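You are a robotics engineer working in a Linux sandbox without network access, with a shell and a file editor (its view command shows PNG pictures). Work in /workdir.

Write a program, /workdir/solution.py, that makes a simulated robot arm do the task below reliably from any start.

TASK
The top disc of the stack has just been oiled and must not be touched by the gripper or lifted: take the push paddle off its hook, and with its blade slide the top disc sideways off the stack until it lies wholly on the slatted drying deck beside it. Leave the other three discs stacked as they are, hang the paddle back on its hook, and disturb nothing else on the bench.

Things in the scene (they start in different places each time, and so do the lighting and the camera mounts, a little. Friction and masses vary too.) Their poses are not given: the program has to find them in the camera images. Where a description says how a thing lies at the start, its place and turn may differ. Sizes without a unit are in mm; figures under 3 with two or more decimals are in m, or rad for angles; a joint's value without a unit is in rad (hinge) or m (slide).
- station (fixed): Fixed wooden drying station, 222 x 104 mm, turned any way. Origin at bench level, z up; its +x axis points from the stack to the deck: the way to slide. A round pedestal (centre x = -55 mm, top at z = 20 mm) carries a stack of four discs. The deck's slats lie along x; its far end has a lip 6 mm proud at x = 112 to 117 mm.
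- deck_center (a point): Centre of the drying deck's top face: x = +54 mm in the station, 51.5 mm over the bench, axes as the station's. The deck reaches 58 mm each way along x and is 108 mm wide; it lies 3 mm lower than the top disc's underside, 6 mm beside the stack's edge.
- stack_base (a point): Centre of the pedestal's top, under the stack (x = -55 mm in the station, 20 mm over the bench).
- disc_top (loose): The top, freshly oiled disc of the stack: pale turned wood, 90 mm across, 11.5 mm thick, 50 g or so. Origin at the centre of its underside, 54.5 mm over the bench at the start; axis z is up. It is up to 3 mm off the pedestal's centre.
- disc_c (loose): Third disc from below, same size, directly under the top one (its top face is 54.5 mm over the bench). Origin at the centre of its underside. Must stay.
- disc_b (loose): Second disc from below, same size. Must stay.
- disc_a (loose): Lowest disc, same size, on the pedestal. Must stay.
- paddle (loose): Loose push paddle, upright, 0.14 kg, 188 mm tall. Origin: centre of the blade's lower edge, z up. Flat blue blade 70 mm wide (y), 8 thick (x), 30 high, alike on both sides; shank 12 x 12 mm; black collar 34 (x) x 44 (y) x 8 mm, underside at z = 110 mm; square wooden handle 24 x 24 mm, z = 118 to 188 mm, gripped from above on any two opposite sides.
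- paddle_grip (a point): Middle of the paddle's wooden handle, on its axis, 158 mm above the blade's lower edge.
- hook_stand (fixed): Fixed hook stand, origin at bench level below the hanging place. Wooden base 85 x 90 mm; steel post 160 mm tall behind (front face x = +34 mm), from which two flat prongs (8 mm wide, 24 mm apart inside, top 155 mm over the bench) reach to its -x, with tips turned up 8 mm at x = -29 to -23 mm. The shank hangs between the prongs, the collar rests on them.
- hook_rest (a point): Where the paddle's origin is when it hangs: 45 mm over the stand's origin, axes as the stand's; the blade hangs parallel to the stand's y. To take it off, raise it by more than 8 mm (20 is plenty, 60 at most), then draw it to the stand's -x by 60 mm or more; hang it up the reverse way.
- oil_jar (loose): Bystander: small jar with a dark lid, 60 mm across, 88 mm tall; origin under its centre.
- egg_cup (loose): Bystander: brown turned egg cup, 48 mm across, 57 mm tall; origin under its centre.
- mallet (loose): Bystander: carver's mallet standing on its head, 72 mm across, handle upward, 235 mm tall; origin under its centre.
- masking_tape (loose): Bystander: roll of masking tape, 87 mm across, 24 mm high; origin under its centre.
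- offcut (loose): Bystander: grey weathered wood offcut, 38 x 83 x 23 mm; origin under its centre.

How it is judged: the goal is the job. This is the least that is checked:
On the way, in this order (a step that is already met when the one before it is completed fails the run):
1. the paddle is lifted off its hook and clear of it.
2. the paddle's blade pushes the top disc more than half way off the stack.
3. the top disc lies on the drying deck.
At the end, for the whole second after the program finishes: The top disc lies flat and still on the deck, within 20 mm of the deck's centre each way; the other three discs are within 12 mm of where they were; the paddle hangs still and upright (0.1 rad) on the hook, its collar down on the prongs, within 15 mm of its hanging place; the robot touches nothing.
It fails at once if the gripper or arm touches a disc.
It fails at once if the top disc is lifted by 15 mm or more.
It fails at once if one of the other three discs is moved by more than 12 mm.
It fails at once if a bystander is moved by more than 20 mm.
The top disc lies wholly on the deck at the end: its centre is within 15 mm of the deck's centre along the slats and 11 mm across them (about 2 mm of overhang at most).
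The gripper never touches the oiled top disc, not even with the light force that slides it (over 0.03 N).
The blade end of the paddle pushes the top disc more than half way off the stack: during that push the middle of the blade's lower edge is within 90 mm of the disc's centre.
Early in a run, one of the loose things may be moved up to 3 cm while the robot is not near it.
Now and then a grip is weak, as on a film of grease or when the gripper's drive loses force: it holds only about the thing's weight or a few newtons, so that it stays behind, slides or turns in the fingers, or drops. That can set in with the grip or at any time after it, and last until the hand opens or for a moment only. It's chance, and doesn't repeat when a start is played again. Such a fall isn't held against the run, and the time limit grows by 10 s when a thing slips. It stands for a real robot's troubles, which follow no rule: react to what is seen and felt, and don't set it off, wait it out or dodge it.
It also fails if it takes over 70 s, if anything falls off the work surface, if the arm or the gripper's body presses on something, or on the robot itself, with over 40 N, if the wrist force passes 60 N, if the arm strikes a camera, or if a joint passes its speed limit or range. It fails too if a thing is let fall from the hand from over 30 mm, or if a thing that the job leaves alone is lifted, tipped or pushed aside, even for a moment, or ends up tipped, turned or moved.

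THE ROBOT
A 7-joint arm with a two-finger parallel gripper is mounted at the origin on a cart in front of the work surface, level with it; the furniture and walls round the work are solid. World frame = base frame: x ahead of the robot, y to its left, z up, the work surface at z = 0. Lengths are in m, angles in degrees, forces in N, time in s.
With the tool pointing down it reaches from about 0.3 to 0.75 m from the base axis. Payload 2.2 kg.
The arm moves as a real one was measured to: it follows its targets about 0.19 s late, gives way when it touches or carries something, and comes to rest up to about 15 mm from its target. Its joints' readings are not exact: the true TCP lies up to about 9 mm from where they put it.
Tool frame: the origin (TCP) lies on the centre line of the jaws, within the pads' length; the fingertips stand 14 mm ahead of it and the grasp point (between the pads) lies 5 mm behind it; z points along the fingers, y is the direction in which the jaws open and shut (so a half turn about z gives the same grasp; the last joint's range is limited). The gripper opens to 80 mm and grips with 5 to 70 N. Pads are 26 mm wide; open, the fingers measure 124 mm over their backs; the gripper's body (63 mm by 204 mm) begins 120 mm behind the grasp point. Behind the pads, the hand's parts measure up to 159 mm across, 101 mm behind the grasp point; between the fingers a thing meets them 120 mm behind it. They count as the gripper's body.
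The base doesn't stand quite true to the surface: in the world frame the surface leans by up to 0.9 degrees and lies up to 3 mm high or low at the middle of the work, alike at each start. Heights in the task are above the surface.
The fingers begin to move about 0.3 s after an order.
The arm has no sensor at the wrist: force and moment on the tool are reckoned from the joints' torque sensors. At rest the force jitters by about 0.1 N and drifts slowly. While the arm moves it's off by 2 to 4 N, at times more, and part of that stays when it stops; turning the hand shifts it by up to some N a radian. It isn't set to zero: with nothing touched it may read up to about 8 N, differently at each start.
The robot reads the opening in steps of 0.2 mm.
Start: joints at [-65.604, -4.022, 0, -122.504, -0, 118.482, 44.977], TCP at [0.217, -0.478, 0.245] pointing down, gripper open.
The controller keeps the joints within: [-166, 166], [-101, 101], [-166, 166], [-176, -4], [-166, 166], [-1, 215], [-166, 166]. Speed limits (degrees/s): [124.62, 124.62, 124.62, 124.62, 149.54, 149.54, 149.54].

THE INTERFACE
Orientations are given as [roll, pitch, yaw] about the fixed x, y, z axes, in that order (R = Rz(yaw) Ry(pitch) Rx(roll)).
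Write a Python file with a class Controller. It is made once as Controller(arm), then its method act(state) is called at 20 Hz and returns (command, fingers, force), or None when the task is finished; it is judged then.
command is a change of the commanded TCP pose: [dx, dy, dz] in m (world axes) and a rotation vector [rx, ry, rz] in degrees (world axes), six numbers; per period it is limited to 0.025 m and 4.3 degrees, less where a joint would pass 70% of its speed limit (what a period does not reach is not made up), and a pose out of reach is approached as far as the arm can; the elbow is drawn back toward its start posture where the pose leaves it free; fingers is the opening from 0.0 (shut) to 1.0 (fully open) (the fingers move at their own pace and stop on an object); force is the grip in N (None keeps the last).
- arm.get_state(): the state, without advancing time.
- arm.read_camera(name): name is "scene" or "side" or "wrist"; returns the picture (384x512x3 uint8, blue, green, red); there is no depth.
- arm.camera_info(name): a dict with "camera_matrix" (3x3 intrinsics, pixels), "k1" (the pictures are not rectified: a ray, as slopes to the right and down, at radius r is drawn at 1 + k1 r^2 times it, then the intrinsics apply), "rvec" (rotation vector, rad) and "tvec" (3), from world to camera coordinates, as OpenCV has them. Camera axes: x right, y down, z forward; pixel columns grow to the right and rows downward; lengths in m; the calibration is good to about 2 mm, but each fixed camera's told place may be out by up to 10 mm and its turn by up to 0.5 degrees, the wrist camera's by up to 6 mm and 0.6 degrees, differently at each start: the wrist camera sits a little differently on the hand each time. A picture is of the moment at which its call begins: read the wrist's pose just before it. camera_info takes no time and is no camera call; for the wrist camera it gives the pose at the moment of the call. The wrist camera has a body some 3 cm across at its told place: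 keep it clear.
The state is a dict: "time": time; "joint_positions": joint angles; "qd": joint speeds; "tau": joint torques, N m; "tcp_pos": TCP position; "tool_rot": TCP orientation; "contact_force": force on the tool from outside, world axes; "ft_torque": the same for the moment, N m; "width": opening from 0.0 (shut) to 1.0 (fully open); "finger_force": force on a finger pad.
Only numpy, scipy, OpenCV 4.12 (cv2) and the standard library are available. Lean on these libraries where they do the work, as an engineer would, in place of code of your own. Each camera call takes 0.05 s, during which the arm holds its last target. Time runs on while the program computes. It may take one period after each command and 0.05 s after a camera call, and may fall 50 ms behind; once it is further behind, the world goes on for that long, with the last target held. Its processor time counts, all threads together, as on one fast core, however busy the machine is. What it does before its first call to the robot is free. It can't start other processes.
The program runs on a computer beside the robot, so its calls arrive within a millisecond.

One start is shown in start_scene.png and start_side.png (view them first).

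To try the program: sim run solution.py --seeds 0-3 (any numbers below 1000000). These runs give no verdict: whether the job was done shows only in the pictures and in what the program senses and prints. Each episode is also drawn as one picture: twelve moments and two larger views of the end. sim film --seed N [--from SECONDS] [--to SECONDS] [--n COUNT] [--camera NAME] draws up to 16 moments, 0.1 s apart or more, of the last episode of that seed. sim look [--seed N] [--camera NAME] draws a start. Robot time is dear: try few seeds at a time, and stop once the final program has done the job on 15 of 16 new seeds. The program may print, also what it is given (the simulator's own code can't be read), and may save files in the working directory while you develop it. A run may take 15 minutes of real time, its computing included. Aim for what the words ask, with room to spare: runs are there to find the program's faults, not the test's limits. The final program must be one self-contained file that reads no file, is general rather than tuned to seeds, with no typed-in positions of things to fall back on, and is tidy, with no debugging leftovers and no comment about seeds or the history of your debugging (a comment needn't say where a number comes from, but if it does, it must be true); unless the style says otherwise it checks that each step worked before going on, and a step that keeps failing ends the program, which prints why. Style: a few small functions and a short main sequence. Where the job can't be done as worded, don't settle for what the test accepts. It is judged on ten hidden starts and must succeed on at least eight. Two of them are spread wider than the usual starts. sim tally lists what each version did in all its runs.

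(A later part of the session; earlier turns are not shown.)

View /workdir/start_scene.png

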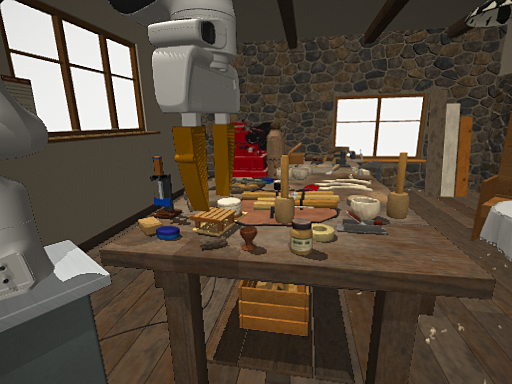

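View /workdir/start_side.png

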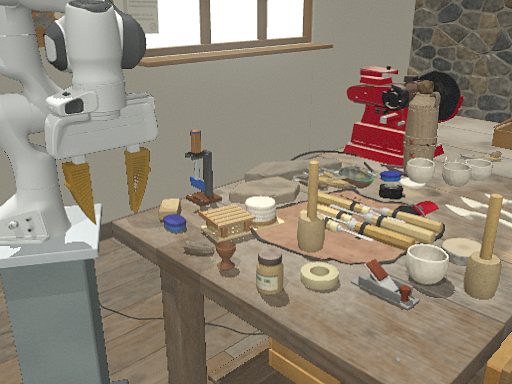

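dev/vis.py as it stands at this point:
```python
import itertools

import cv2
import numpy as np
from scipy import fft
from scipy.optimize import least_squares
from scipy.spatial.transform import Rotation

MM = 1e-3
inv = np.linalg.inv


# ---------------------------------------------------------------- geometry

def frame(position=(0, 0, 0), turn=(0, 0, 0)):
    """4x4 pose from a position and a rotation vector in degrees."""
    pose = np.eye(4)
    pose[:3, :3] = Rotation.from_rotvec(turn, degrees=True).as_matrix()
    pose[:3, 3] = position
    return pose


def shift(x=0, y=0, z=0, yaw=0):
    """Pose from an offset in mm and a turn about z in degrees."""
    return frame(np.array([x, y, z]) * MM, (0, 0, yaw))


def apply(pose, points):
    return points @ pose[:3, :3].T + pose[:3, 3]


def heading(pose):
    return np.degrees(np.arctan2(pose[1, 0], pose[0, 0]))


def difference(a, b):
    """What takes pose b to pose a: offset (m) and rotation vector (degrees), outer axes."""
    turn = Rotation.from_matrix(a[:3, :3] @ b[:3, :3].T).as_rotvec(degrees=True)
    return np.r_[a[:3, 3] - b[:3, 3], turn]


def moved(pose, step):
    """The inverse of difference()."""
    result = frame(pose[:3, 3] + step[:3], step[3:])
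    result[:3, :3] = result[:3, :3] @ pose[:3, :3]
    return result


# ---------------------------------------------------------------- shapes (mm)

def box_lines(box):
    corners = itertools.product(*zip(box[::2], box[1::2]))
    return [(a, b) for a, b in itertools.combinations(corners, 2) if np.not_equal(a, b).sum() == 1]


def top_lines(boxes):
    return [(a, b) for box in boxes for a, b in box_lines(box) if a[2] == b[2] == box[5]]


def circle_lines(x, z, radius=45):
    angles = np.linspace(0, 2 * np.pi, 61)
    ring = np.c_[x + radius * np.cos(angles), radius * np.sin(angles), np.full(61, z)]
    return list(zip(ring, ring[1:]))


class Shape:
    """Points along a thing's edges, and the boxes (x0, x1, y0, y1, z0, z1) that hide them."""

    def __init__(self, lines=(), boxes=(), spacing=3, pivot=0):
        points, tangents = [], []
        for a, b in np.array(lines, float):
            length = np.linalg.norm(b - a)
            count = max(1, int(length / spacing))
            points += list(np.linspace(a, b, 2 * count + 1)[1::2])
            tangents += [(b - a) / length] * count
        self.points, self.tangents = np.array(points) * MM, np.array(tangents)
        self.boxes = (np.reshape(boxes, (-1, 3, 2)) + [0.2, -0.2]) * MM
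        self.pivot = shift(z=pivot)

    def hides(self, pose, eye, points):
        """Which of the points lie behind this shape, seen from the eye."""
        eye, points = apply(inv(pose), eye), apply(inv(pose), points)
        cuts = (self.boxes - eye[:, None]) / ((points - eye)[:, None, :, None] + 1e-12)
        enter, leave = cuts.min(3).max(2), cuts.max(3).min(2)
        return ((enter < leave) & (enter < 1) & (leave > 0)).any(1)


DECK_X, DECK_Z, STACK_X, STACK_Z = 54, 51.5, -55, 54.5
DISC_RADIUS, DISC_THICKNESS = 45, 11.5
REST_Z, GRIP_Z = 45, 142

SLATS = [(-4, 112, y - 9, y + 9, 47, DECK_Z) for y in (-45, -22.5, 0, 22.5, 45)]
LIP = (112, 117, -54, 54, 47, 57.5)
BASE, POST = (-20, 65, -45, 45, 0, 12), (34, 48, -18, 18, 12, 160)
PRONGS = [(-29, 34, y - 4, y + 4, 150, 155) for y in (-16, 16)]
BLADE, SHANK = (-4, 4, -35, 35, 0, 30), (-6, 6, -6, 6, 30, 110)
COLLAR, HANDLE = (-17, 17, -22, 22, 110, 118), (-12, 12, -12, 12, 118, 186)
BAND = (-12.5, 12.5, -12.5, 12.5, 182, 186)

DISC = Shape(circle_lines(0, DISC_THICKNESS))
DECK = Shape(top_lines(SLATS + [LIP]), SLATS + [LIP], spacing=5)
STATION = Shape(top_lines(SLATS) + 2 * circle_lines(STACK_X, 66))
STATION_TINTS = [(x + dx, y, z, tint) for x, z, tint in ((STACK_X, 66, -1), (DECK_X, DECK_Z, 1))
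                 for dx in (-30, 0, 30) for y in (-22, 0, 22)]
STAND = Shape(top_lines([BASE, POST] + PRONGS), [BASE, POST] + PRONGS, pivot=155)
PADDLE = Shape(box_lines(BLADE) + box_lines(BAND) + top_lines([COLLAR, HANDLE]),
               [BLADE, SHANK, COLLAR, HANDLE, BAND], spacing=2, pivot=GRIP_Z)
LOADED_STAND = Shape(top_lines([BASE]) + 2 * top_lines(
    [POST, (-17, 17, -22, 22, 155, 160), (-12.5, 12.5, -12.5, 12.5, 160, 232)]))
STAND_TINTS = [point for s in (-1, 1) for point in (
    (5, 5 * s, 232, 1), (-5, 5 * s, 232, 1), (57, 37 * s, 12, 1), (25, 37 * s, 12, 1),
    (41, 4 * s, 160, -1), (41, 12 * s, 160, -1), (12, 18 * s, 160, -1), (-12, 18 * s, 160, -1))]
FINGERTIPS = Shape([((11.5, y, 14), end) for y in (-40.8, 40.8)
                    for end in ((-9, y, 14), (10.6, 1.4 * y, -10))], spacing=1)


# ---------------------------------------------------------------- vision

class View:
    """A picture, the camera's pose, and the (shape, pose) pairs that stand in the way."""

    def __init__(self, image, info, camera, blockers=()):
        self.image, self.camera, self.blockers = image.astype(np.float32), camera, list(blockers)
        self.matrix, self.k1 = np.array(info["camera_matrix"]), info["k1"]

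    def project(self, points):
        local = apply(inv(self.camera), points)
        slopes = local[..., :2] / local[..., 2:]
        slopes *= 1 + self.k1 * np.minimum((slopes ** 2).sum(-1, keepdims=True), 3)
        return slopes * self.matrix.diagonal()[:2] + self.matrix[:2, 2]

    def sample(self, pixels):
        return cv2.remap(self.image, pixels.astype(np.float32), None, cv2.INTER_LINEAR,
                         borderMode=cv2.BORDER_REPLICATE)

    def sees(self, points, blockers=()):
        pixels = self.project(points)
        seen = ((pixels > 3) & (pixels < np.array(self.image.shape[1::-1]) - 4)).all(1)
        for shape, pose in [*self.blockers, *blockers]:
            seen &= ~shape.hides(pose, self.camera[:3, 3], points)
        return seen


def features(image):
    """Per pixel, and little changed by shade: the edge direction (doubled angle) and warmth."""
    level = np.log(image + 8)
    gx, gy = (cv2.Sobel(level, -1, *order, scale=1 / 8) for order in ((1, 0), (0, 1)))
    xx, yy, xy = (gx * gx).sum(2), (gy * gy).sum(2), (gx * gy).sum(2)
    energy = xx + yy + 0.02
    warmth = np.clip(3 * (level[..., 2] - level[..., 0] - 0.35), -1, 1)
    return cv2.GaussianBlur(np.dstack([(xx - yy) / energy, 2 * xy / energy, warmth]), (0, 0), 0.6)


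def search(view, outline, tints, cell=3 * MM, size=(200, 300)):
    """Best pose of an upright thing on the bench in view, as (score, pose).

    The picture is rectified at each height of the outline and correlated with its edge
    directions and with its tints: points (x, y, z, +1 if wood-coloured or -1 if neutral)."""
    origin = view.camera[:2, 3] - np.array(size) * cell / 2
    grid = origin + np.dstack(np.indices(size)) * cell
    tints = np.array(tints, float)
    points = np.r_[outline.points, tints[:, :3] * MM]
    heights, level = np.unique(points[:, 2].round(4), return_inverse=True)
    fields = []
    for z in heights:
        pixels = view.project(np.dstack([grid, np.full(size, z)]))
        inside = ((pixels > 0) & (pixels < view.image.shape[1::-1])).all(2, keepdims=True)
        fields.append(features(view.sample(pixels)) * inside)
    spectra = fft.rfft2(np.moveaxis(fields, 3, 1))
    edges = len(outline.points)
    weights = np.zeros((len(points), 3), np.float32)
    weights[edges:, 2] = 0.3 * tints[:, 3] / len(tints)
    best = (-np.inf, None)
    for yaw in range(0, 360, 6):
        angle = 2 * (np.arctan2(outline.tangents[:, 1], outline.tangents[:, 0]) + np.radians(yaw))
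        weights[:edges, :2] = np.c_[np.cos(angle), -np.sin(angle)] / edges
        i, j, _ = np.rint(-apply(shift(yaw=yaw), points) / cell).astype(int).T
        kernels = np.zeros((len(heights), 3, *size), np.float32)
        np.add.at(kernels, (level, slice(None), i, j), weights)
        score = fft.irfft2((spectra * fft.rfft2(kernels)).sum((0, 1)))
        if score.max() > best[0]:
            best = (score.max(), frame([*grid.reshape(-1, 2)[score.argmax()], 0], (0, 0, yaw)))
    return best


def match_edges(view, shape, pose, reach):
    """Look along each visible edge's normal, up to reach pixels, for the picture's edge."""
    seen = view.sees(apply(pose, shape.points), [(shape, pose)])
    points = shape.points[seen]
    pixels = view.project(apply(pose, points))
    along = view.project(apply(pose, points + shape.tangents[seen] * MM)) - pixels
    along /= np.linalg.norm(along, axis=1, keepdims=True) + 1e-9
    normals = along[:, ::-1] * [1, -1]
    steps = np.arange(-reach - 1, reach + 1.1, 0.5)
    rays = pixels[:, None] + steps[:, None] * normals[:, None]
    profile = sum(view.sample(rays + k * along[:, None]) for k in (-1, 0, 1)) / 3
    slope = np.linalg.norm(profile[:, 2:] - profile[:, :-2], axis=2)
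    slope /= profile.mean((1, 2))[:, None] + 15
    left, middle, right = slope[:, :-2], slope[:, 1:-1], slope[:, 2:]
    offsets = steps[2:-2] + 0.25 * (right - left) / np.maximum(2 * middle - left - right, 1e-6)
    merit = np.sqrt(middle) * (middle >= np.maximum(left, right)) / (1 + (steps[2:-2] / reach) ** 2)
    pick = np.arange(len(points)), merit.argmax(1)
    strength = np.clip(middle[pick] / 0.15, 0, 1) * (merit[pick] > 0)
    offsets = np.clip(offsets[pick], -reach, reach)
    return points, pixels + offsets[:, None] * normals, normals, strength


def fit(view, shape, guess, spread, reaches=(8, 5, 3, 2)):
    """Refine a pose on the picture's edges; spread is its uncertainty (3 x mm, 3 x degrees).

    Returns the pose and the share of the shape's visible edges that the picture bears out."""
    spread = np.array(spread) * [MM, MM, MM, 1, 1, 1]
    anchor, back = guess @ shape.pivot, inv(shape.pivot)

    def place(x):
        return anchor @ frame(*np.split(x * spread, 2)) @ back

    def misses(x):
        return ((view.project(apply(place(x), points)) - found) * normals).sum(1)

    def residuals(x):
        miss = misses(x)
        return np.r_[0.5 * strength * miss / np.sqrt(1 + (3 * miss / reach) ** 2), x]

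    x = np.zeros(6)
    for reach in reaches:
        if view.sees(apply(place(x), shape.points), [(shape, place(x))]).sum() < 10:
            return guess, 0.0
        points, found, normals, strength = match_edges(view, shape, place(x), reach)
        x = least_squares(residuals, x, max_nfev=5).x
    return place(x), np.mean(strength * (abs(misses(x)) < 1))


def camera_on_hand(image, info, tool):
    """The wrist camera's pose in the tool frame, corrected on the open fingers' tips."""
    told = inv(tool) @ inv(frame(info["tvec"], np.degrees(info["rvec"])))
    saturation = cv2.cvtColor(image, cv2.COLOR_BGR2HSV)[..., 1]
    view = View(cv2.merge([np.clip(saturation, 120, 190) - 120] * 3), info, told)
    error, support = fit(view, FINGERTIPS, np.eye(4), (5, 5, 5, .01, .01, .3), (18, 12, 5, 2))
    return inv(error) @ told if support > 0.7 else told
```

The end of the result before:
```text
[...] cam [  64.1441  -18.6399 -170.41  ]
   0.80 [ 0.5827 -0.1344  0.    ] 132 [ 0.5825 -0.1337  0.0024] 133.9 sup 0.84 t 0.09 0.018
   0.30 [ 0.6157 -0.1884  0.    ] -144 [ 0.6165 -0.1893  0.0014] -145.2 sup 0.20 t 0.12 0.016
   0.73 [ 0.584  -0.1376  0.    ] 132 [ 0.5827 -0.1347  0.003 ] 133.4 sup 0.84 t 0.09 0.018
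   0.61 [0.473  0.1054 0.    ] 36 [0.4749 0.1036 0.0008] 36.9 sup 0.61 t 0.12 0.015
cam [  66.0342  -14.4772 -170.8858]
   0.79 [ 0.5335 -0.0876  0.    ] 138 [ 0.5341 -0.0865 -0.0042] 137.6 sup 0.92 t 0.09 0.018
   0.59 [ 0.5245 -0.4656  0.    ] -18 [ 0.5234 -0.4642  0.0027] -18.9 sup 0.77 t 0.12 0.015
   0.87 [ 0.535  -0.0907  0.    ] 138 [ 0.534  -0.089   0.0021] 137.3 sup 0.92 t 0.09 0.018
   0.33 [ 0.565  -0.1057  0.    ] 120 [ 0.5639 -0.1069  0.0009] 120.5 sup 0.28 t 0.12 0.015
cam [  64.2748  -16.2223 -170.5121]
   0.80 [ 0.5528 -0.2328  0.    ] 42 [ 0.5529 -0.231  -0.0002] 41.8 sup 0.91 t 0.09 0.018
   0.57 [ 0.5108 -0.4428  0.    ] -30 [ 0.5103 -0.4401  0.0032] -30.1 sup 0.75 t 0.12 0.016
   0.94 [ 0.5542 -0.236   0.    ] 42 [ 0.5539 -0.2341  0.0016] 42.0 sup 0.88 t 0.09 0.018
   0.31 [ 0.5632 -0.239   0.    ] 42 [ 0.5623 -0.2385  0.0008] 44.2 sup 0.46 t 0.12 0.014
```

```bash
cd /workdir; cat > dev/head.py <<'E'
"""Slide the oiled top disc onto the drying deck with the paddle, then hang the paddle up.

Everything is found with the wrist camera, by fitting edge models to its pictures.  The
blade's height is taken by touching the deck.  The paddle is watched while it is held.
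Poses are 4x4 matrices in metres; shapes, offsets and speeds are written in mm.
"""
E
cat > dev/act.py <<'E'


# ---------------------------------------------------------------- the arm

LAG = 0.19                      # s by which the arm follows its targets
STEP_LIMITS = (0.024, 4.2)      # m and degrees per period
GRIP_FORCE, BUMP_FORCE = 50, 22
TOOL_DOWN = frame(turn=(180, 0, 0))


class Failure(Exception):
    """A step did not work."""


def shorten(step, limits):
    """Limit the length of a step's offset and of its turn."""
    return np.concatenate([part * min(1, limit / (np.linalg.norm(part) + 1e-12))
                           for part, limit in zip(np.split(step, 2), limits)])


class Robot:
    """Motion and sensing.  The methods that take time are generators of commands."""

    def __init__(self, arm):
        self.arm, self.state = arm, arm.get_state()
        self.goal = self.sent = self.tool
        self.history = deque([(self.time, self.goal)], maxlen=12)
        self.trim = np.zeros(6)     # learnt offset that cancels the arm's sag and friction
        self.opening = 1.0
        self.grip = None            # the paddle's pose in the tool frame while it is held
        self.watched = 0.0
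        info = arm.camera_info("wrist")
        self.mount = camera_on_hand(arm.read_camera("wrist"), info, self.tool)

    @property
    def time(self):
        return self.state["time"]

    @property
    def tool(self):
        turn = Rotation.from_euler("xyz", self.state["tool_rot"], degrees=True)
        return frame(self.state["tcp_pos"], turn.as_rotvec(degrees=True))

    def look(self):
        self.state = self.arm.get_state()
        image, tool = self.arm.read_camera("wrist"), self.tool
        blockers = [(FINGER, tool @ shift(y=self.state["width"] * 40) @ np.eye(4)),
                    (FINGER, tool @ shift(yaw=180) @ shift(y=self.state["width"] * 40))]
        return View(image, self.arm.camera_info("wrist"), tool @ self.mount, blockers)

    def watch_paddle(self):
        """Measure the paddle in the fingers and follow it if it has slipped."""
        view = self.look()
        self.watched = self.time
        pose, support = fit(view, PADDLE, self.tool @ self.grip, IN_HAND, (5, 3, 2))
        seen = inv(self.tool) @ pose
        if abs(difference(seen, self.grip) / [MM, MM, MM, 1, 1, 1]).max() > 2 and support > .5:
            print(f"{self.time:.1f} s: the paddle slipped")
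            self.grip = seen
        return seen, support

    def tick(self, goal, gain=(1, 1, 1)):
        """One period toward a tool pose, trimming out the error that the lag does not explain."""
        _, due = min(self.history, key=lambda entry: abs(entry[0] - self.time + LAG))
        error = shorten(difference(due, self.tool), (6 * MM, 1.5))
        self.trim = shorten(self.trim + 0.15 * error * [*gain, 1, 1, 1], (20 * MM, 4))
        self.goal = goal
        self.history.append((self.time, goal))
        step = shorten(difference(moved(goal, self.trim), self.sent), STEP_LIMITS)
        self.sent = moved(self.sent, step)
        self.state = yield step, self.opening, GRIP_FORCE
        if self.grip is not None and self.time > self.watched + 0.27:
            self.watch_paddle()

    def wait(self, seconds, gain=(1, 1, 1)):
        end = self.time + seconds
        while self.time < end:
            yield from self.tick(self.goal, gain)

    def aim(self, pose):
        """The tool pose that puts the paddle, or else the tool itself, at a pose."""
        return pose if self.grip is None else pose @ inv(self.grip)

    def move(self, pose, speed=250, settle=None):
        """Take the held paddle, or else the tool, straight to a pose; settle is a tolerance."""
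        start = self.goal if self.grip is None else self.goal @ self.grip
        step = difference(pose, start)
        step[5] = wrist_turn(start, pose, self.grip)
        length = np.linalg.norm(step[:3]) / MM
        duration = max(length / speed + 0.25, np.linalg.norm(step[3:]) / 60, 0.25)
        began, force = self.time, np.array(self.state["contact_force"])
        share = 0
        while share < 1:
            share = min(1, (self.time - began + 0.05) / duration)
            eased = share - 0.7 * np.sin(2 * np.pi * share) / (2 * np.pi)
            yield from self.tick(self.aim(moved(start, step * eased)))
            if np.linalg.norm(self.state["contact_force"] - force) > BUMP_FORCE:
                raise Failure("the arm ran into something")
        end = self.time + 1.5
        while settle and self.time < end:
            yield from self.tick(self.aim(pose))
            if np.linalg.norm(difference(self.aim(pose), self.tool)[:3]) < settle * MM \
                    and self.time > end - 1.2:
                break

    def set_fingers(self, opening):
        self.opening = opening
        yield from self.wait(0.45, (0, 0, 0))
        for _ in range(30):
            width = self.state["width"]
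            yield from self.tick(self.goal, (0, 0, 0))
            if abs(self.state["width"] - width) < 0.004:
                break

    def touch_down(self, depth):
        """Lower the paddle until it is felt to rest on something, at most depth mm."""
        start, began, forces = self.goal, self.time, []
        while (self.time - began) * 22 < depth:
            yield from self.tick(shift(z=-(self.time - began) * 22) @ start, (1, 1, 0))
            forces.append(self.state["contact_force"][2])
            if len(forces) > 8 and forces[-1] - np.median(forces[:9]) > 4.5:
                self.goal = moved(self.goal, [0, 0, self.tool[2, 3] - self.goal[2, 3], 0, 0, 0])
                self.history.extend([(self.time, self.goal)] * self.history.maxlen)
                return self.tool @ self.grip
        raise Failure("the paddle met nothing on the way down")


def wrist_angle(tool):
    """How far the last joint is from the middle of its range at a tool pose, in degrees."""
    bearing = np.degrees(np.arctan2(tool[1, 3], tool[0, 3]))
    return (heading(tool) - bearing - 45 + 180) % 360 - 180


# ---------------------------------------------------------------- the job

SURVEY_POSES = [shift(450, y, 420) @ TOOL_DOWN for y in (-310, 30)]
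IN_HAND = (1, 6, 6, 6, 0.4, 0.4)
CARRY_Z, LIFT, DRAW = 185, 28, 70
PUSH_Z = (59.5, 57.5)


def facing(pose, grip=None):
    """Of a paddle pose and its half turn, the one that keeps the last joint nearer mid-range."""
    grip = inv(GRASP) if grip is None else grip
    return min((pose, pose @ shift(yaw=180)), key=lambda p: abs(wrist_angle(p @ inv(grip))))


def upright(pose):
    return frame(pose[:3, 3], (0, 0, heading(pose)))


def survey(robot):
    """Find the station and the hook stand from above."""
    things = ((STATION, STATION_TINTS), (LOADED_STAND, STAND_TINTS))
    found = [[], []]
    yield from robot.move(shift(60, 30, 110) @ robot.goal, 400)
    for pose in SURVEY_POSES:
        yield from robot.move(pose, 400)
        yield from robot.wait(0.3)
        view = robot.look()
        for candidates, (outline, tints) in zip(found, things):
            score, guess = search(view, outline, tints)
            candidates.append((score, fit(view, outline, guess, (5, 5, 4, .3, .3, 3), (6, 4, 3, 2))[0]))
    best = [max(candidates, key=lambda candidate: candidate[0]) for candidates in found]
    if min(score for score, _ in best) < 0.38:
        raise Failure("the station or the hook stand is not to be seen")
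    return [upright(pose) for _, pose in best]


def inspect_hook(robot, stand, paddle):
    """Measure the stand and the paddle hanging on it, from just above."""
    view = robot.look()
    before = paddle
    paddle, support = fit(view, PADDLE, paddle, (6, 6, 5, 1, 1, 4), (14, 10, 6, 4, 3, 2))
    view.blockers.append((PADDLE, paddle))
    stand, stand_support = fit(view, STAND, stand, (5, 5, 4, .5, .5, 3), (10, 6, 4, 3, 2))
    if min(support, stand_support) < 0.45:
        raise Failure("the paddle is not seen on its hook")
    return upright(stand), paddle


def take_paddle(robot, stand):
    paddle = facing(stand @ shift(z=REST_Z))
    yield from robot.move(shift(z=95) @ paddle @ GRASP, 350, settle=3)
    stand, paddle = inspect_hook(robot, stand, paddle)
    yield from robot.move(shift(z=75) @ upright(paddle) @ GRASP)
    yield from robot.move(upright(paddle) @ GRASP, 150, settle=1.5)
    stand, paddle = inspect_hook(robot, stand, paddle)
    yield from robot.set_fingers(0)
    if abs(robot.state["width"] * 80 - 23) > 4:
        raise Failure("the fingers missed the handle")
    paddle, _ = fit(robot.look(), PADDLE, robot.tool @ inv(GRASP), IN_HAND, (8, 5, 3, 2, 2))
    robot.grip = inv(robot.tool) @ paddle
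    rest = facing(stand @ shift(z=REST_Z))
    yield from robot.move(shift(z=LIFT) @ rest, 100, settle=3)
    yield from robot.move(facing(stand @ shift(-DRAW, 0, REST_Z + LIFT)), 130)
    yield from robot.move(facing(stand @ shift(-DRAW, 0, CARRY_Z)))
    return stand


def locate_disc(robot, station, x, z):
    view = robot.look()
    view.blockers.append((PADDLE, robot.tool @ robot.grip))
    disc, support = fit(view, DISC, station @ shift(x, 0, z), (8, 8, 1, .1, .1, .1), (12, 8, 5, 3, 2))
    return apply(inv(station), disc[:3, 3])[:2] / MM, support


def push_disc(robot, station):
    side = inv(station) @ facing(station)

    def blade(x, z):
        return station @ shift(x, 0, z) @ side

    yield from robot.move(blade(20, CARRY_Z), 300)
    yield from robot.move(blade(20, DECK_Z + 25), 200, settle=3)
    view = robot.look()
    view.blockers.append((PADDLE, robot.tool @ robot.grip))
    station, support = fit(view, DECK, station, (5, 5, 4, .3, .3, 1), (7, 5, 3, 2))
    station = upright(station)
    disc, support = locate_disc(robot, station, STACK_X, STACK_Z)
    print("disc", disc, support)
    rest = yield from robot.touch_down(50)
    print("touch", rest[2, 3] - station[2, 3])
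    station[2, 3] = rest[2, 3] - DECK_Z * MM
    start = disc[0] - DISC_RADIUS - 4 - 14
    yield from robot.move(blade(20, 88))
    yield from robot.move(blade(start, 88), 200)
    yield from robot.move(blade(start, PUSH_Z[0]), 80, settle=1)
    yield from robot.move(blade(DECK_X - DISC_RADIUS - 4, PUSH_Z[1]), 40, settle=2)
    yield from robot.move(blade(DECK_X - DISC_RADIUS - 10, 62), 60)
    yield from robot.move(blade(DECK_X - DISC_RADIUS - 10, 100), settle=10)
    print("disc", locate_disc(robot, station, DECK_X, DECK_Z))
    print("stack", locate_disc(robot, station, STACK_X, STACK_Z - DISC_THICKNESS))
    yield from robot.move(blade(0, CARRY_Z))


def hang_paddle(robot, stand):
    side = inv(stand) @ facing(stand)
    yield from robot.move(stand @ shift(-DRAW, 0, CARRY_Z) @ side, 300)
    yield from robot.move(stand @ shift(-DRAW, 0, REST_Z + LIFT) @ side, 200, settle=2)
    yield from robot.move(stand @ shift(2, 0, REST_Z + LIFT) @ side, 90)
    yield from robot.move(stand @ shift(2, 0, REST_Z + 16) @ side, 90, settle=2)
    paddle = yield from robot.touch_down(45)
    robot.grip = None
    yield from robot.set_fingers(1)
    yield from robot.move(shift(z=95) @ robot.goal, settle=5)
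    stand, paddle = inspect_hook(robot, stand, upright(paddle))
    print("hung", difference(inv(stand) @ paddle, shift(z=REST_Z) @ side) * [1e3, 1e3, 1e3, 1, 1, 1])


def job(robot):
    try:
        station, stand = yield from survey(robot)
        stand = yield from take_paddle(robot, stand)
        yield from push_disc(robot, station)
        yield from hang_paddle(robot, stand)
    except Failure as failure:
        print("Stopped:", failure)


class Controller:
    def __init__(self, arm):
        self.robot = Robot(arm)
        self.steps = None

    def act(self, state):
        try:
            if self.steps is None:
                self.robot.state = state
                self.steps = job(self.robot)
                return next(self.steps)
            return self.steps.send(state)
        except StopIteration:
            return None
E
python3 - <<'E'
s=open('dev/act.py').read()
s=s.replace('''        step[5] = wrist_turn(start, pose, self.grip)
''','''        turn = wrist_angle(self.aim(pose)) - wrist_angle(self.goal) + bearing(pose) - bearing(start)
        if abs(turn - step[5]) > 180:   # the short way round would pass the last joint's limit
            step[3:] *= 1 - 360 / np.linalg.norm(step[3:])
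''')
s=s.replace('''def wrist_angle(tool):''','''def bearing(pose):
    return np.degrees(np.arctan2(pose[1, 3], pose[0, 3]))


def wrist_angle(tool):''').replace('''    bearing = np.degrees(np.arctan2(tool[1, 3], tool[0, 3]))
''','').replace("- bearing - 45","- bearing(tool) - 45")
s=s.replace("IN_HAND = (","GRASP = shift(z=GRIP_Z, yaw=90) @ TOOL_DOWN     # the tool in the paddle's frame\nIN_HAND = (")
s=s.replace(" @ np.eye(4)),","),")
open('dev/act.py','w').write(s)
s=open('dev/vis.py').read()
s=s.replace("import itertools\n","import itertools\nfrom collections import deque\n")
s=s.replace("FINGERTIPS =","FINGER = Shape(boxes=[(-12, 12, 1, 1 + 0.68 * h, -100, 19 - h) for h in (8, 20, 35, 50, 70)])\nFINGERTIPS =")
s=s.replace("in np.array(lines, float):","in np.array(lines, float):")
open('dev/vis.py','w').write(s)
E
cat > dev/wrap.py <<'E'

# ---- development logging
import pickle as _pk, time as _t, sys as _sys
np.set_printoptions(precision=2,suppress=True,linewidth=200)
_L=dict(fits=[],ticks=[],imgs=[],watch=[])
_fit=fit; _C=Controller; _R=[None]
def fit(view,shape,guess,*a,**k):
    p,s=_fit(view,shape,guess,*a,**k)
    name=[n for n,v in globals().items() if v is shape][0]
    if not hasattr(view,'n'): view.n=len(_L['imgs']); _L['imgs'].append(view.image.astype(np.uint8))
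    r=_R[0]
    _L['fits'].append(dict(t=r.time if r else 0,n=view.n,cam=view.camera,K=view.matrix,k1=view.k1,name=name,guess=guess,pose=p,sup=s,by=_sys._getframe(1).f_code.co_name,tool=r.tool if r else None,width=r.state['width'] if r else 1))
    return p,s
class Controller(_C):
    def __init__(s,arm):
        s.f='data/run_%d.pkl'%(_t.time()*1000); super().__init__(arm); _R[0]=s.robot; print(s.f); s.n=0; s.out=open(s.f,'wb')
    def act(s,st):
        r=s.robot; out=super().act(st)
        _L['ticks'].append(dict(st=st,goal=r.goal,trim=r.trim,grip=r.grip,where=s.where()))
        s.n+=1
        if s.n%10==0 or out is None:
            _pk.dump({k:(v[s.done[k]:] if hasattr(s,'done') else v) for k,v in _L.items()},s.out); s.out.flush(); s.done={k:len(v) for k,v in _L.items()}
        return out
    def where(s):
        g=s.steps; w=[]
        while g is not None and g.gi_frame: w.append('%s:%d'%(g.gi_code.co_name,g.gi_frame.f_lineno)); g=g.gi_yieldfrom
        return w
E
cat > dev/build.sh <<'E'
cd /workdir; cat dev/head.py dev/vis.py dev/act.py > solution.py; cat solution.py dev/wrap.py > logged.py
E
cat > dev/an.py <<'E'
import sys; sys.path.insert(0,'/workdir')
from dev.u import *
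import solution as S
from solution import *
from dev.t1 import draw,tool
np.set_printoptions(precision=1,suppress=True,linewidth=220)
U=np.array([1e3,1e3,1e3,1,1,1])
def load(k=-1):
    f=open(sorted(glob.glob('/workdir/data/run_*'))[k] if isinstance(k,int) else glob.glob('/workdir/data/run_*%s*'%k)[0],'rb'); L={}
    try:
        while 1:
            for a,b in pickle.load(f).items(): L.setdefault(a,[]).extend(b)
    except Exception: return L
def view(L,f):
    t=f['tool']; bl=[] if t is None else [(FINGER,t@shift(yaw=y)@shift(y=f['width']*40)) for y in (0,180)]
    return View(L['imgs'][f['n']],dict(camera_matrix=f['K'],k1=f['k1']),f['cam'],bl)
def fits(L,all=True):
    for k,f in enumerate(L['fits']):
        if f['tool'] is None or (not all and f['by']=='watch_paddle'): continue
        ex=difference(inv(GRASP@inv(f['tool'])@f['pose']@shift(z=GRIP_Z))@np.eye(4),np.eye(4)) if 0 else difference(GRASP@inv(f['tool'])@f['pose']@shift(z=GRIP_Z),shift(z=GRIP_Z))*U if f['name']=='PADDLE' else ''
        print(k,'%.2f'%f['t'],f['by'],f['name'],'%.2f'%f['sup'],difference(f['pose'],f['guess'])*U,ex)
def ticks(L,a,b,n=1):
    for k in L['ticks'][::n]:
        st=k['st']
        if a<=st['time']<=b: print('%.2f'%st['time'],k['where'][-3:-1],st['tcp_pos']*1e3,difference(tool(st),k['goal'])*U,'trim',k['trim'][:3]*1e3,'F',st['contact_force'],'%.1f %.1f'%(st['width']*80,st['finger_force']))
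def sheet(L,ks,n=2,crop=(0,384,0,512),z=2):
    ims=[]
    for k in ks:
        f=L['fits'][k]; v=view(L,f); im=draw(v,[(getattr(S,g['name']),g['pose']) for g in L['fits'] if g['n']==f['n']],z)[crop[0]*z:crop[1]*z,crop[2]*z:crop[3]*z].copy()
        cv2.putText(im,'%d t%.1f'%(k,f['t']),(5,20),0,.6,(255,255,255),2); ims.append(im)
    cv2.imwrite('/workdir/m0.png',grid(ims,n))
E
sh dev/build.sh; time sim run logged.py --seeds 1; python3 -c "
from dev.an import *
L=load(); fits(L)"
```

```text
seed 1: ran (40.78 s, 0.83 s of it while the program computed)
  peaks (forces smoothed over 0.04 s; joint_speed as a share of its limit): {'wrist_N': 4.27, 'joint_speed': 0.5}
  printed:
    data/run_1799214120667.pkl
    disc [-54.31   0.05] 0.6700957
    touch 0.0506740283447333
    19.6 s: the paddle slipped
    20.2 s: the paddle slipped
    disc (array([52.33,  2.45]), np.float32(0.57013875))
    stack (array([-53.57,   1.81]), np.float32(0.69563174))
    hung [ 1.11 -2.01 -5.17 -0.62  0.28  1.2 ]
seed 1 drawn, picture: /workdir/pics/film_12_1.png
1 run
1 2.05 survey STATION 0.87 [-1.7  1.9 -0.8 -0.  -0.   2.9] 
2 2.05 survey LOADED_STAND 0.82 [-0.8 -1.   0.  -0.  -0.   1.5] 
3 3.48 survey STATION 0.82 [-0.6 -1.   3.8 -0.1  0.  -2.6] 
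4 3.48 survey LOADED_STAND 0.24 [ 0.4 -0.9  0.   0.   0.  -0.5] 
5 6.58 inspect_hook PADDLE 0.60 [-3.   3.2 -1.  -1.4  1.3 -1.8] [ -3.1  -8.8 -97.2   0.4  -1.9  -1.9]
6 6.58 inspect_hook STAND 0.77 [ 4.1  2.5  3.8 -0.5 -0.   0.2] 
7 9.02 inspect_hook PADDLE 0.57 [ 2.8 -2.7  6.8 -0.6 -0.1  2.6] [-6.3  0.8  5.5  0.6 -2.2  2.8]
8 9.02 inspect_hook STAND 0.83 [ 1.3  0.7  3.7 -0.6 -0.3  0.1] 
9 10.15 take_paddle PADDLE 0.80 [ 1.8 -0.8  5.   0.  -0.2  0.1] [-0.5  1.4  5.   0.1  0.2  0.1]
10 10.25 watch_paddle PADDLE 0.82 [0.  0.  0.8 0.1 0.1 0. ] [-0.6  1.7  5.8  0.   0.2  0.1]
11 10.55 watch_paddle PADDLE 0.82 [ 0.3 -0.2  0.6 -0.  -0.   0. ] [-0.6  1.7  5.6  0.1  0.2  0.1]
12 10.85 watch_paddle PADDLE 0.82 [-0.1  0.2  0.5  0.1  0.1  0. ] [-0.6  1.5  5.5 -0.   0.2  0.1]
13 11.15 watch_paddle PADDLE 0.83 [-0.   0.1  0.4  0.1  0.1  0. ] [-0.6  1.6  5.4  0.   0.2  0.1]
14 11.45 watch_paddle PADDLE 0.82 [-0.4  0.6  0.6  0.2  0.2  0. ] [-0.6  1.5  5.5 -0.2  0.2  0.1]
15 11.75 watch_paddle PADDLE 0.81 [-0.2  0.3  0.5  0.2  0.1  0. ] [-0.5  1.5  5.5 -0.1  0.2  0.1]
16 12.05 watch_paddle PADDLE 0.83 [-0.2  0.2  0.4  0.1  0.1  0. ] [-0.6  1.5  5.4 -0.   0.1  0.1]
17 12.35 watch_paddle PADDLE 0.81 [-0.1  0.2  0.5  0.1  0.1  0. ] [-0.5  1.5  5.4 -0.   0.2  0.1]
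18 12.65 watch_paddle PADDLE 0.82 [-0.2  0.3  0.5  0.1  0.1  0. ] [-0.5  1.5  5.5 -0.1  0.2  0.1]
19 12.95 watch_paddle PADDLE 0.81 [-0.1  0.3  0.4  0.1  0.1  0. ] [-0.6  1.5  5.3 -0.   0.2  0.1]
20 13.25 watch_paddle PADDLE 0.80 [-0.1  0.2  0.6  0.1  0.1  0. ] [-0.6  1.6  5.5 -0.   0.2  0.1]
21 13.55 watch_paddle PADDLE 0.83 [-0.1  0.   0.5  0.   0.1  0. ] [-0.6  1.6  5.4  0.   0.2  0.1]
22 13.85 watch_paddle PADDLE 0.81 [0.1 0.2 0.5 0.  0.1 0. ] [-0.6  1.6  5.5  0.1  0.2  0.1]
23 14.15 watch_paddle PADDLE 0.82 [-0.3  0.1  0.4 -0.   0.2  0. ] [-0.6  1.5  5.4 -0.   0.2  0.1]
24 14.45 watch_paddle PADDLE 0.81 [-0.3 -0.2  0.3 -0.1  0.1  0. ] [-0.5  1.4  5.2 -0.   0.2  0.1]
25 14.75 watch_paddle PADDLE 0.80 [-0.3  0.   0.1 -0.   0.1  0. ] [-0.5  1.4  5.1  0.1  0.3  0.1]
26 15.05 watch_paddle PADDLE 0.79 [-0.3 -0.  -0.  -0.   0.1  0. ] [-0.6  1.4  4.9  0.1  0.3  0.1]
27 15.35 watch_paddle PADDLE 0.80 [-0.4  0.   0.1 -0.   0.1  0. ] [-0.6  1.5  5.   0.1  0.3  0.1]
28 15.65 watch_paddle PADDLE 0.81 [-0.2 -0.3  0.1 -0.1  0.   0. ] [-0.6  1.4  5.1  0.   0.3  0.1]
29 15.95 watch_paddle PADDLE 0.77 [-0.2 -0.4  0.2 -0.2  0.   0. ] [-0.5  1.4  5.2 -0.   0.3  0.1]
30 16.25 watch_paddle PADDLE 0.77 [-0.4  0.4  0.4  0.1  0.1  0. ] [-0.6  1.7  5.3  0.2  0.3  0.1]
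31 16.55 watch_paddle PADDLE 0.79 [-0.1 -0.2  0.3 -0.1  0.   0. ] [-0.5  1.5  5.2  0.   0.3  0.1]
32 16.85 watch_paddle PADDLE 0.79 [-0.3 -0.   0.3 -0.1  0.1  0. ] [-0.5  1.5  5.3  0.1  0.3  0.1]
33 17.05 push_disc DECK 0.88 [ 3.4  2.6  1.1 -0.   0.   0.2] 
34 17.10 locate_disc DISC 0.67 [-0.7 -0.2 -0.   0.  -0.  -0. ] 
35 17.20 watch_paddle PADDLE 0.78 [-0.2 -0.3  0.1 -0.1  0.   0. ] [-0.5  1.4  5.1  0.   0.3  0.1]
36 17.50 watch_paddle PADDLE 0.80 [-0.3 -0.2  0.4 -0.1  0.1  0. ] [-0.5  1.5  5.4  0.   0.3  0.1]
37 17.80 watch_paddle PADDLE 0.80 [-0.2 -0.1  0.4 -0.1  0.   0. ] [-0.6  1.6  5.4  0.1  0.2  0.1]
38 18.10 watch_paddle PADDLE 0.78 [-0.6  0.9  0.6  0.2  0.2  0. ] [-0.5  1.9  5.5  0.4  0.3  0.1]
39 18.40 watch_paddle PADDLE 0.78 [-0.6  0.8  0.7  0.1  0.2  0. ] [-0.6  1.9  5.6  0.3  0.3  0.1]
40 18.70 watch_paddle PADDLE 0.77 [-0.7  0.9  0.5  0.2  0.2  0. ] [-0.6  1.8  5.5  0.3  0.3  0.1]
41 19.00 watch_paddle PADDLE 0.77 [-0.5  0.6  0.6  0.1  0.1  0. ] [-0.6  1.8  5.5  0.2  0.3  0.1]
42 19.30 watch_paddle PADDLE 0.78 [-0.2 -0.3  0.2 -0.2  0.1  0. ] [-0.5  1.5  5.2 -0.   0.3  0.1]
43 19.60 watch_paddle PADDLE 0.79 [-1.1  2.8  0.8  0.7  0.3  0. ] [-0.6  2.4  5.8  0.9  0.3  0.1]
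44 19.90 watch_paddle PADDLE 0.79 [ 0.1 -1.4 -0.  -0.5 -0.   0. ] [-0.6  2.1  5.8  0.5  0.4  0.2]
45 20.20 watch_paddle PADDLE 0.79 [ 0.2 -2.  -0.3 -0.6 -0.1  0. ] [-0.7  1.9  5.5  0.3  0.4  0.1]
46 20.50 watch_paddle PADDLE 0.80 [ 0.1 -0.1 -0.2  0.   0.   0. ] [-0.7  1.8  5.2  0.3  0.4  0.2]
47 20.80 watch_paddle PADDLE 0.74 [-0.1  0.1 -0.3  0.1  0.1  0. ] [-0.7  1.8  5.2  0.4  0.4  0.2]
48 21.10 watch_paddle PADDLE 0.77 [-0.2  0.5 -0.   0.2  0.   0. ] [-0.8  2.   5.4  0.5  0.3  0.2]
49 21.40 watch_paddle PADDLE 0.74 [-0.1  0.3 -0.2  0.1  0.   0. ] [-0.8  1.8  5.2  0.5  0.3  0.2]
50 21.70 watch_paddle PADDLE 0.76 [-0.2  0.4 -0.1  0.2  0.1  0. ] [-0.7  1.9  5.4  0.5  0.4  0.2]
51 22.00 watch_paddle PADDLE 0.77 [-0.1  0.3 -0.2  0.1  0.1  0. ] [-0.7  1.9  5.3  0.5  0.4  0.2]
52 22.30 watch_paddle PADDLE 0.81 [-0.   0.2 -0.2  0.1  0.   0. ] [-0.7  1.8  5.2  0.4  0.3  0.2]
53 22.60 watch_paddle PADDLE 0.75 [-0.1  0.2 -0.2  0.1  0.1  0. ] [-0.7  1.8  5.2  0.4  0.4  0.2]
54 22.90 watch_paddle PADDLE 0.75 [-0.1  0.3 -0.3  0.2  0.1  0. ] [-0.7  1.8  5.2  0.5  0.4  0.2]
55 23.20 watch_paddle PADDLE 0.80 [-0.4  0.8  0.1  0.2  0.1  0. ] [-0.8  2.1  5.5  0.6  0.4  0.2]
56 23.50 watch_paddle PADDLE 0.80 [-0.   0.4 -0.1  0.2  0.   0. ] [-0.7  1.9  5.3  0.5  0.3  0.2]
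57 23.80 watch_paddle PADDLE 0.81 [-0.2  0.8  0.2  0.2  0.   0. ] [-0.8  2.1  5.6  0.5  0.3  0.2]
58 24.10 watch_paddle PADDLE 0.78 [0.1 0.2 0.1 0.  0.  0. ] [-0.5  2.   5.6  0.4  0.4  0.2]
59 24.40 watch_paddle PADDLE 0.77 [0.  0.6 0.1 0.1 0.  0. ] [-0.5  2.   5.6  0.5  0.4  0.2]
60 24.70 watch_paddle PADDLE 0.76 [ 0.2  0.2 -0.   0.1  0.   0. ] [-0.5  1.9  5.4  0.4  0.4  0.2]
61 25.00 watch_paddle PADDLE 0.79 [0.1 0.2 0.1 0.  0.  0. ] [-0.5  2.   5.6  0.3  0.4  0.2]
62 25.30 watch_paddle PADDLE 0.80 [-0.5  1.3  0.4  0.4  0.1  0. ] [-0.8  2.4  5.8  0.7  0.4  0.2]
63 25.60 watch_paddle PADDLE 0.77 [ 0.1  0.4 -0.   0.1  0.   0. ] [-0.5  1.9  5.4  0.4  0.4  0.2]
64 25.90 watch_paddle PADDLE 0.79 [-0.2  1.2  0.1  0.3  0.1  0. ] [-0.5  2.2  5.6  0.7  0.4  0.2]
65 26.20 watch_paddle PADDLE 0.80 [-0.2  1.3  0.1  0.4  0.1  0. ] [-0.5  2.2  5.5  0.7  0.4  0.2]
66 26.50 watch_paddle PADDLE 0.80 [ 0.   0.7 -0.   0.2  0.   0. ] [-0.5  2.   5.4  0.5  0.3  0.2]
67 26.80 watch_paddle PADDLE 0.77 [ 0.6 -1.  -0.3 -0.3 -0.1 -0. ] [-0.5  1.5  5.2  0.   0.3  0.1]
68 27.10 watch_paddle PADDLE 0.78 [-0.   1.6 -0.4  0.5  0.1  0. ] [-0.5  2.1  5.1  0.9  0.3  0.1]
69 27.30 locate_disc DISC 0.57 [ 2.3 -1.9  0.   0.   0.   0. ] 
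70 27.35 locate_disc DISC 0.70 [-0.9 -2.1  0.   0.  -0.   0. ] 
71 27.45 watch_paddle PADDLE 0.75 [ 0.6 -0.9 -0.3 -0.2 -0.1 -0. ] [-0.5  1.5  5.2  0.   0.3  0.1]
72 27.75 watch_paddle PADDLE 0.78 [ 0.6 -1.  -0.4 -0.2 -0.1 -0. ] [-0.5  1.4  5.   0.1  0.3  0.1]
73 28.05 watch_paddle PADDLE 0.79 [ 0.1  0.1 -0.1  0.1  0.   0. ] [-0.6  1.8  5.4  0.4  0.4  0.2]
74 28.35 watch_paddle PADDLE 0.83 [-0.1  1.8  0.2  0.6  0.1  0. ] [-0.6  2.3  5.6  0.9  0.3  0.2]
75 28.65 watch_paddle PADDLE 0.76 [ 0.2  0.5 -0.5  0.2  0.   0. ] [-0.5  1.8  5.   0.6  0.4  0.2]
76 28.95 watch_paddle PADDLE 0.81 [ 0.1 -0.8 -0.1 -0.2  0.  -0. ] [-0.5  1.6  5.4  0.1  0.3  0.1]
77 29.25 watch_paddle PADDLE 0.79 [ 0.  -0.4 -0.  -0.1  0.   0. ] [-0.5  1.7  5.4  0.3  0.3  0.1]
78 29.55 watch_paddle PADDLE 0.78 [-0.7 -1.1 -0.4 -0.2  0.2 -0. ] [-0.5  1.4  5.1  0.   0.3  0.1]
79 29.85 watch_paddle PADDLE 0.82 [-0.6 -0.7  0.  -0.2  0.2 -0. ] [-0.5  1.7  5.5  0.1  0.2  0.1]
80 30.15 watch_paddle PADDLE 0.81 [-1.  -0.4 -0.1 -0.1  0.3 -0. ] [-0.6  1.6  5.4  0.   0.2  0.1]
81 30.45 watch_paddle PADDLE 0.83 [-1.2  0.1  0.2  0.1  0.4 -0. ] [-0.5  1.7  5.6 -0.   0.2  0.1]
82 30.75 watch_paddle PADDLE 0.83 [-1.1  0.4  0.2  0.1  0.3 -0. ] [-0.5  1.7  5.6  0.   0.2  0.1]
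83 31.05 watch_paddle PADDLE 0.81 [-0.9  0.3  0.1  0.1  0.3 -0. ] [-0.6  1.7  5.6  0.1  0.2  0.1]
84 31.35 watch_paddle PADDLE 0.84 [-1.1  0.5  0.2  0.2  0.3 -0. ] [-0.5  1.7  5.6 -0.   0.2  0.1]
85 31.65 watch_paddle PADDLE 0.84 [-1.   0.4  0.2  0.2  0.3 -0. ] [-0.5  1.7  5.6  0.   0.2  0.1]
86 31.95 watch_paddle PADDLE 0.81 [-1.2  0.6 -0.   0.2  0.3 -0. ] [-0.5  1.5  5.4 -0.   0.2  0.1]
87 32.25 watch_paddle PADDLE 0.82 [-1.2  0.6  0.   0.2  0.3  0. ] [-0.5  1.5  5.5 -0.   0.2  0.1]
88 32.55 watch_paddle PADDLE 0.82 [-1.2  0.7 -0.   0.2  0.3  0. ] [-0.5  1.5  5.4 -0.   0.2  0.1]
89 32.85 watch_paddle PADDLE 0.81 [-1.1  0.6  0.2  0.2  0.3  0. ] [-0.5  1.6  5.6 -0.1  0.2  0.2]
90 33.15 watch_paddle PADDLE 0.80 [-1.2  0.7 -0.2  0.2  0.3 -0. ] [-0.5  1.4  5.2 -0.   0.2  0.1]
91 33.45 watch_paddle PADDLE 0.81 [-1.2  0.6 -0.1  0.2  0.3 -0. ] [-0.5  1.5  5.4 -0.   0.2  0.1]
92 33.75 watch_paddle PADDLE 0.77 [ 0.2 -0.6  0.2 -0.2 -0.1  0. ] [-0.6  2.   5.6  0.5  0.3  0.2]
93 34.05 watch_paddle PADDLE 0.78 [ 0.  -0.5  0.6 -0.1  0.   0. ] [-0.6  2.2  6.   0.4  0.3  0.2]
94 34.35 watch_paddle PADDLE 0.84 [-0.9  0.2  0.3  0.1  0.3  0. ] [-0.5  1.8  5.7  0.1  0.2  0.2]
95 34.65 watch_paddle PADDLE 0.89 [ 0.7 -1.7  0.2 -0.5 -0.2  0. ] [-0.5  2.3  5.6  0.9  0.2  0.2]
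96 34.95 watch_paddle PADDLE 0.84 [ 0.6 -1.3  0.4 -0.3 -0.2  0. ] [-0.6  2.3  5.9  0.7  0.3  0.2]
97 35.25 watch_paddle PADDLE 0.82 [ 0.3 -0.9  0.6 -0.2 -0.   0. ] [-0.6  2.3  6.1  0.5  0.3  0.2]
98 35.55 watch_paddle PADDLE 0.86 [ 0.  -0.7  0.4 -0.2  0.   0. ] [-0.6  2.1  5.9  0.4  0.3  0.2]
99 35.85 watch_paddle PADDLE 0.84 [-0.4 -0.3  0.4 -0.   0.1  0. ] [-0.6  2.   5.9  0.3  0.2  0.2]
100 36.15 watch_paddle PADDLE 0.85 [-0.7  0.   0.4  0.1  0.2  0. ] [-0.6  1.9  5.8  0.1  0.2  0.2]
101 36.45 watch_paddle PADDLE 0.83 [-0.4 -0.2  0.5 -0.   0.1  0. ] [-0.6  2.   5.9  0.3  0.2  0.2]
102 36.75 watch_paddle PADDLE 0.85 [-0.4 -0.4  0.3 -0.1  0.1  0. ] [-0.6  1.9  5.8  0.3  0.2  0.2]
103 39.35 inspect_hook PADDLE 0.81 [-1.3 -2.7 -1.6 -0.7 -0.2  1.6] [ -0.1   3.8 -95.7   1.2   0.1   1.7]
104 39.35 inspect_hook STAND 0.88 [-0.9 -1.2  1.8 -0.6 -0.2  0.5] 

real	1m4.957s
user	0m0.031s
sys	0m0.000s
```

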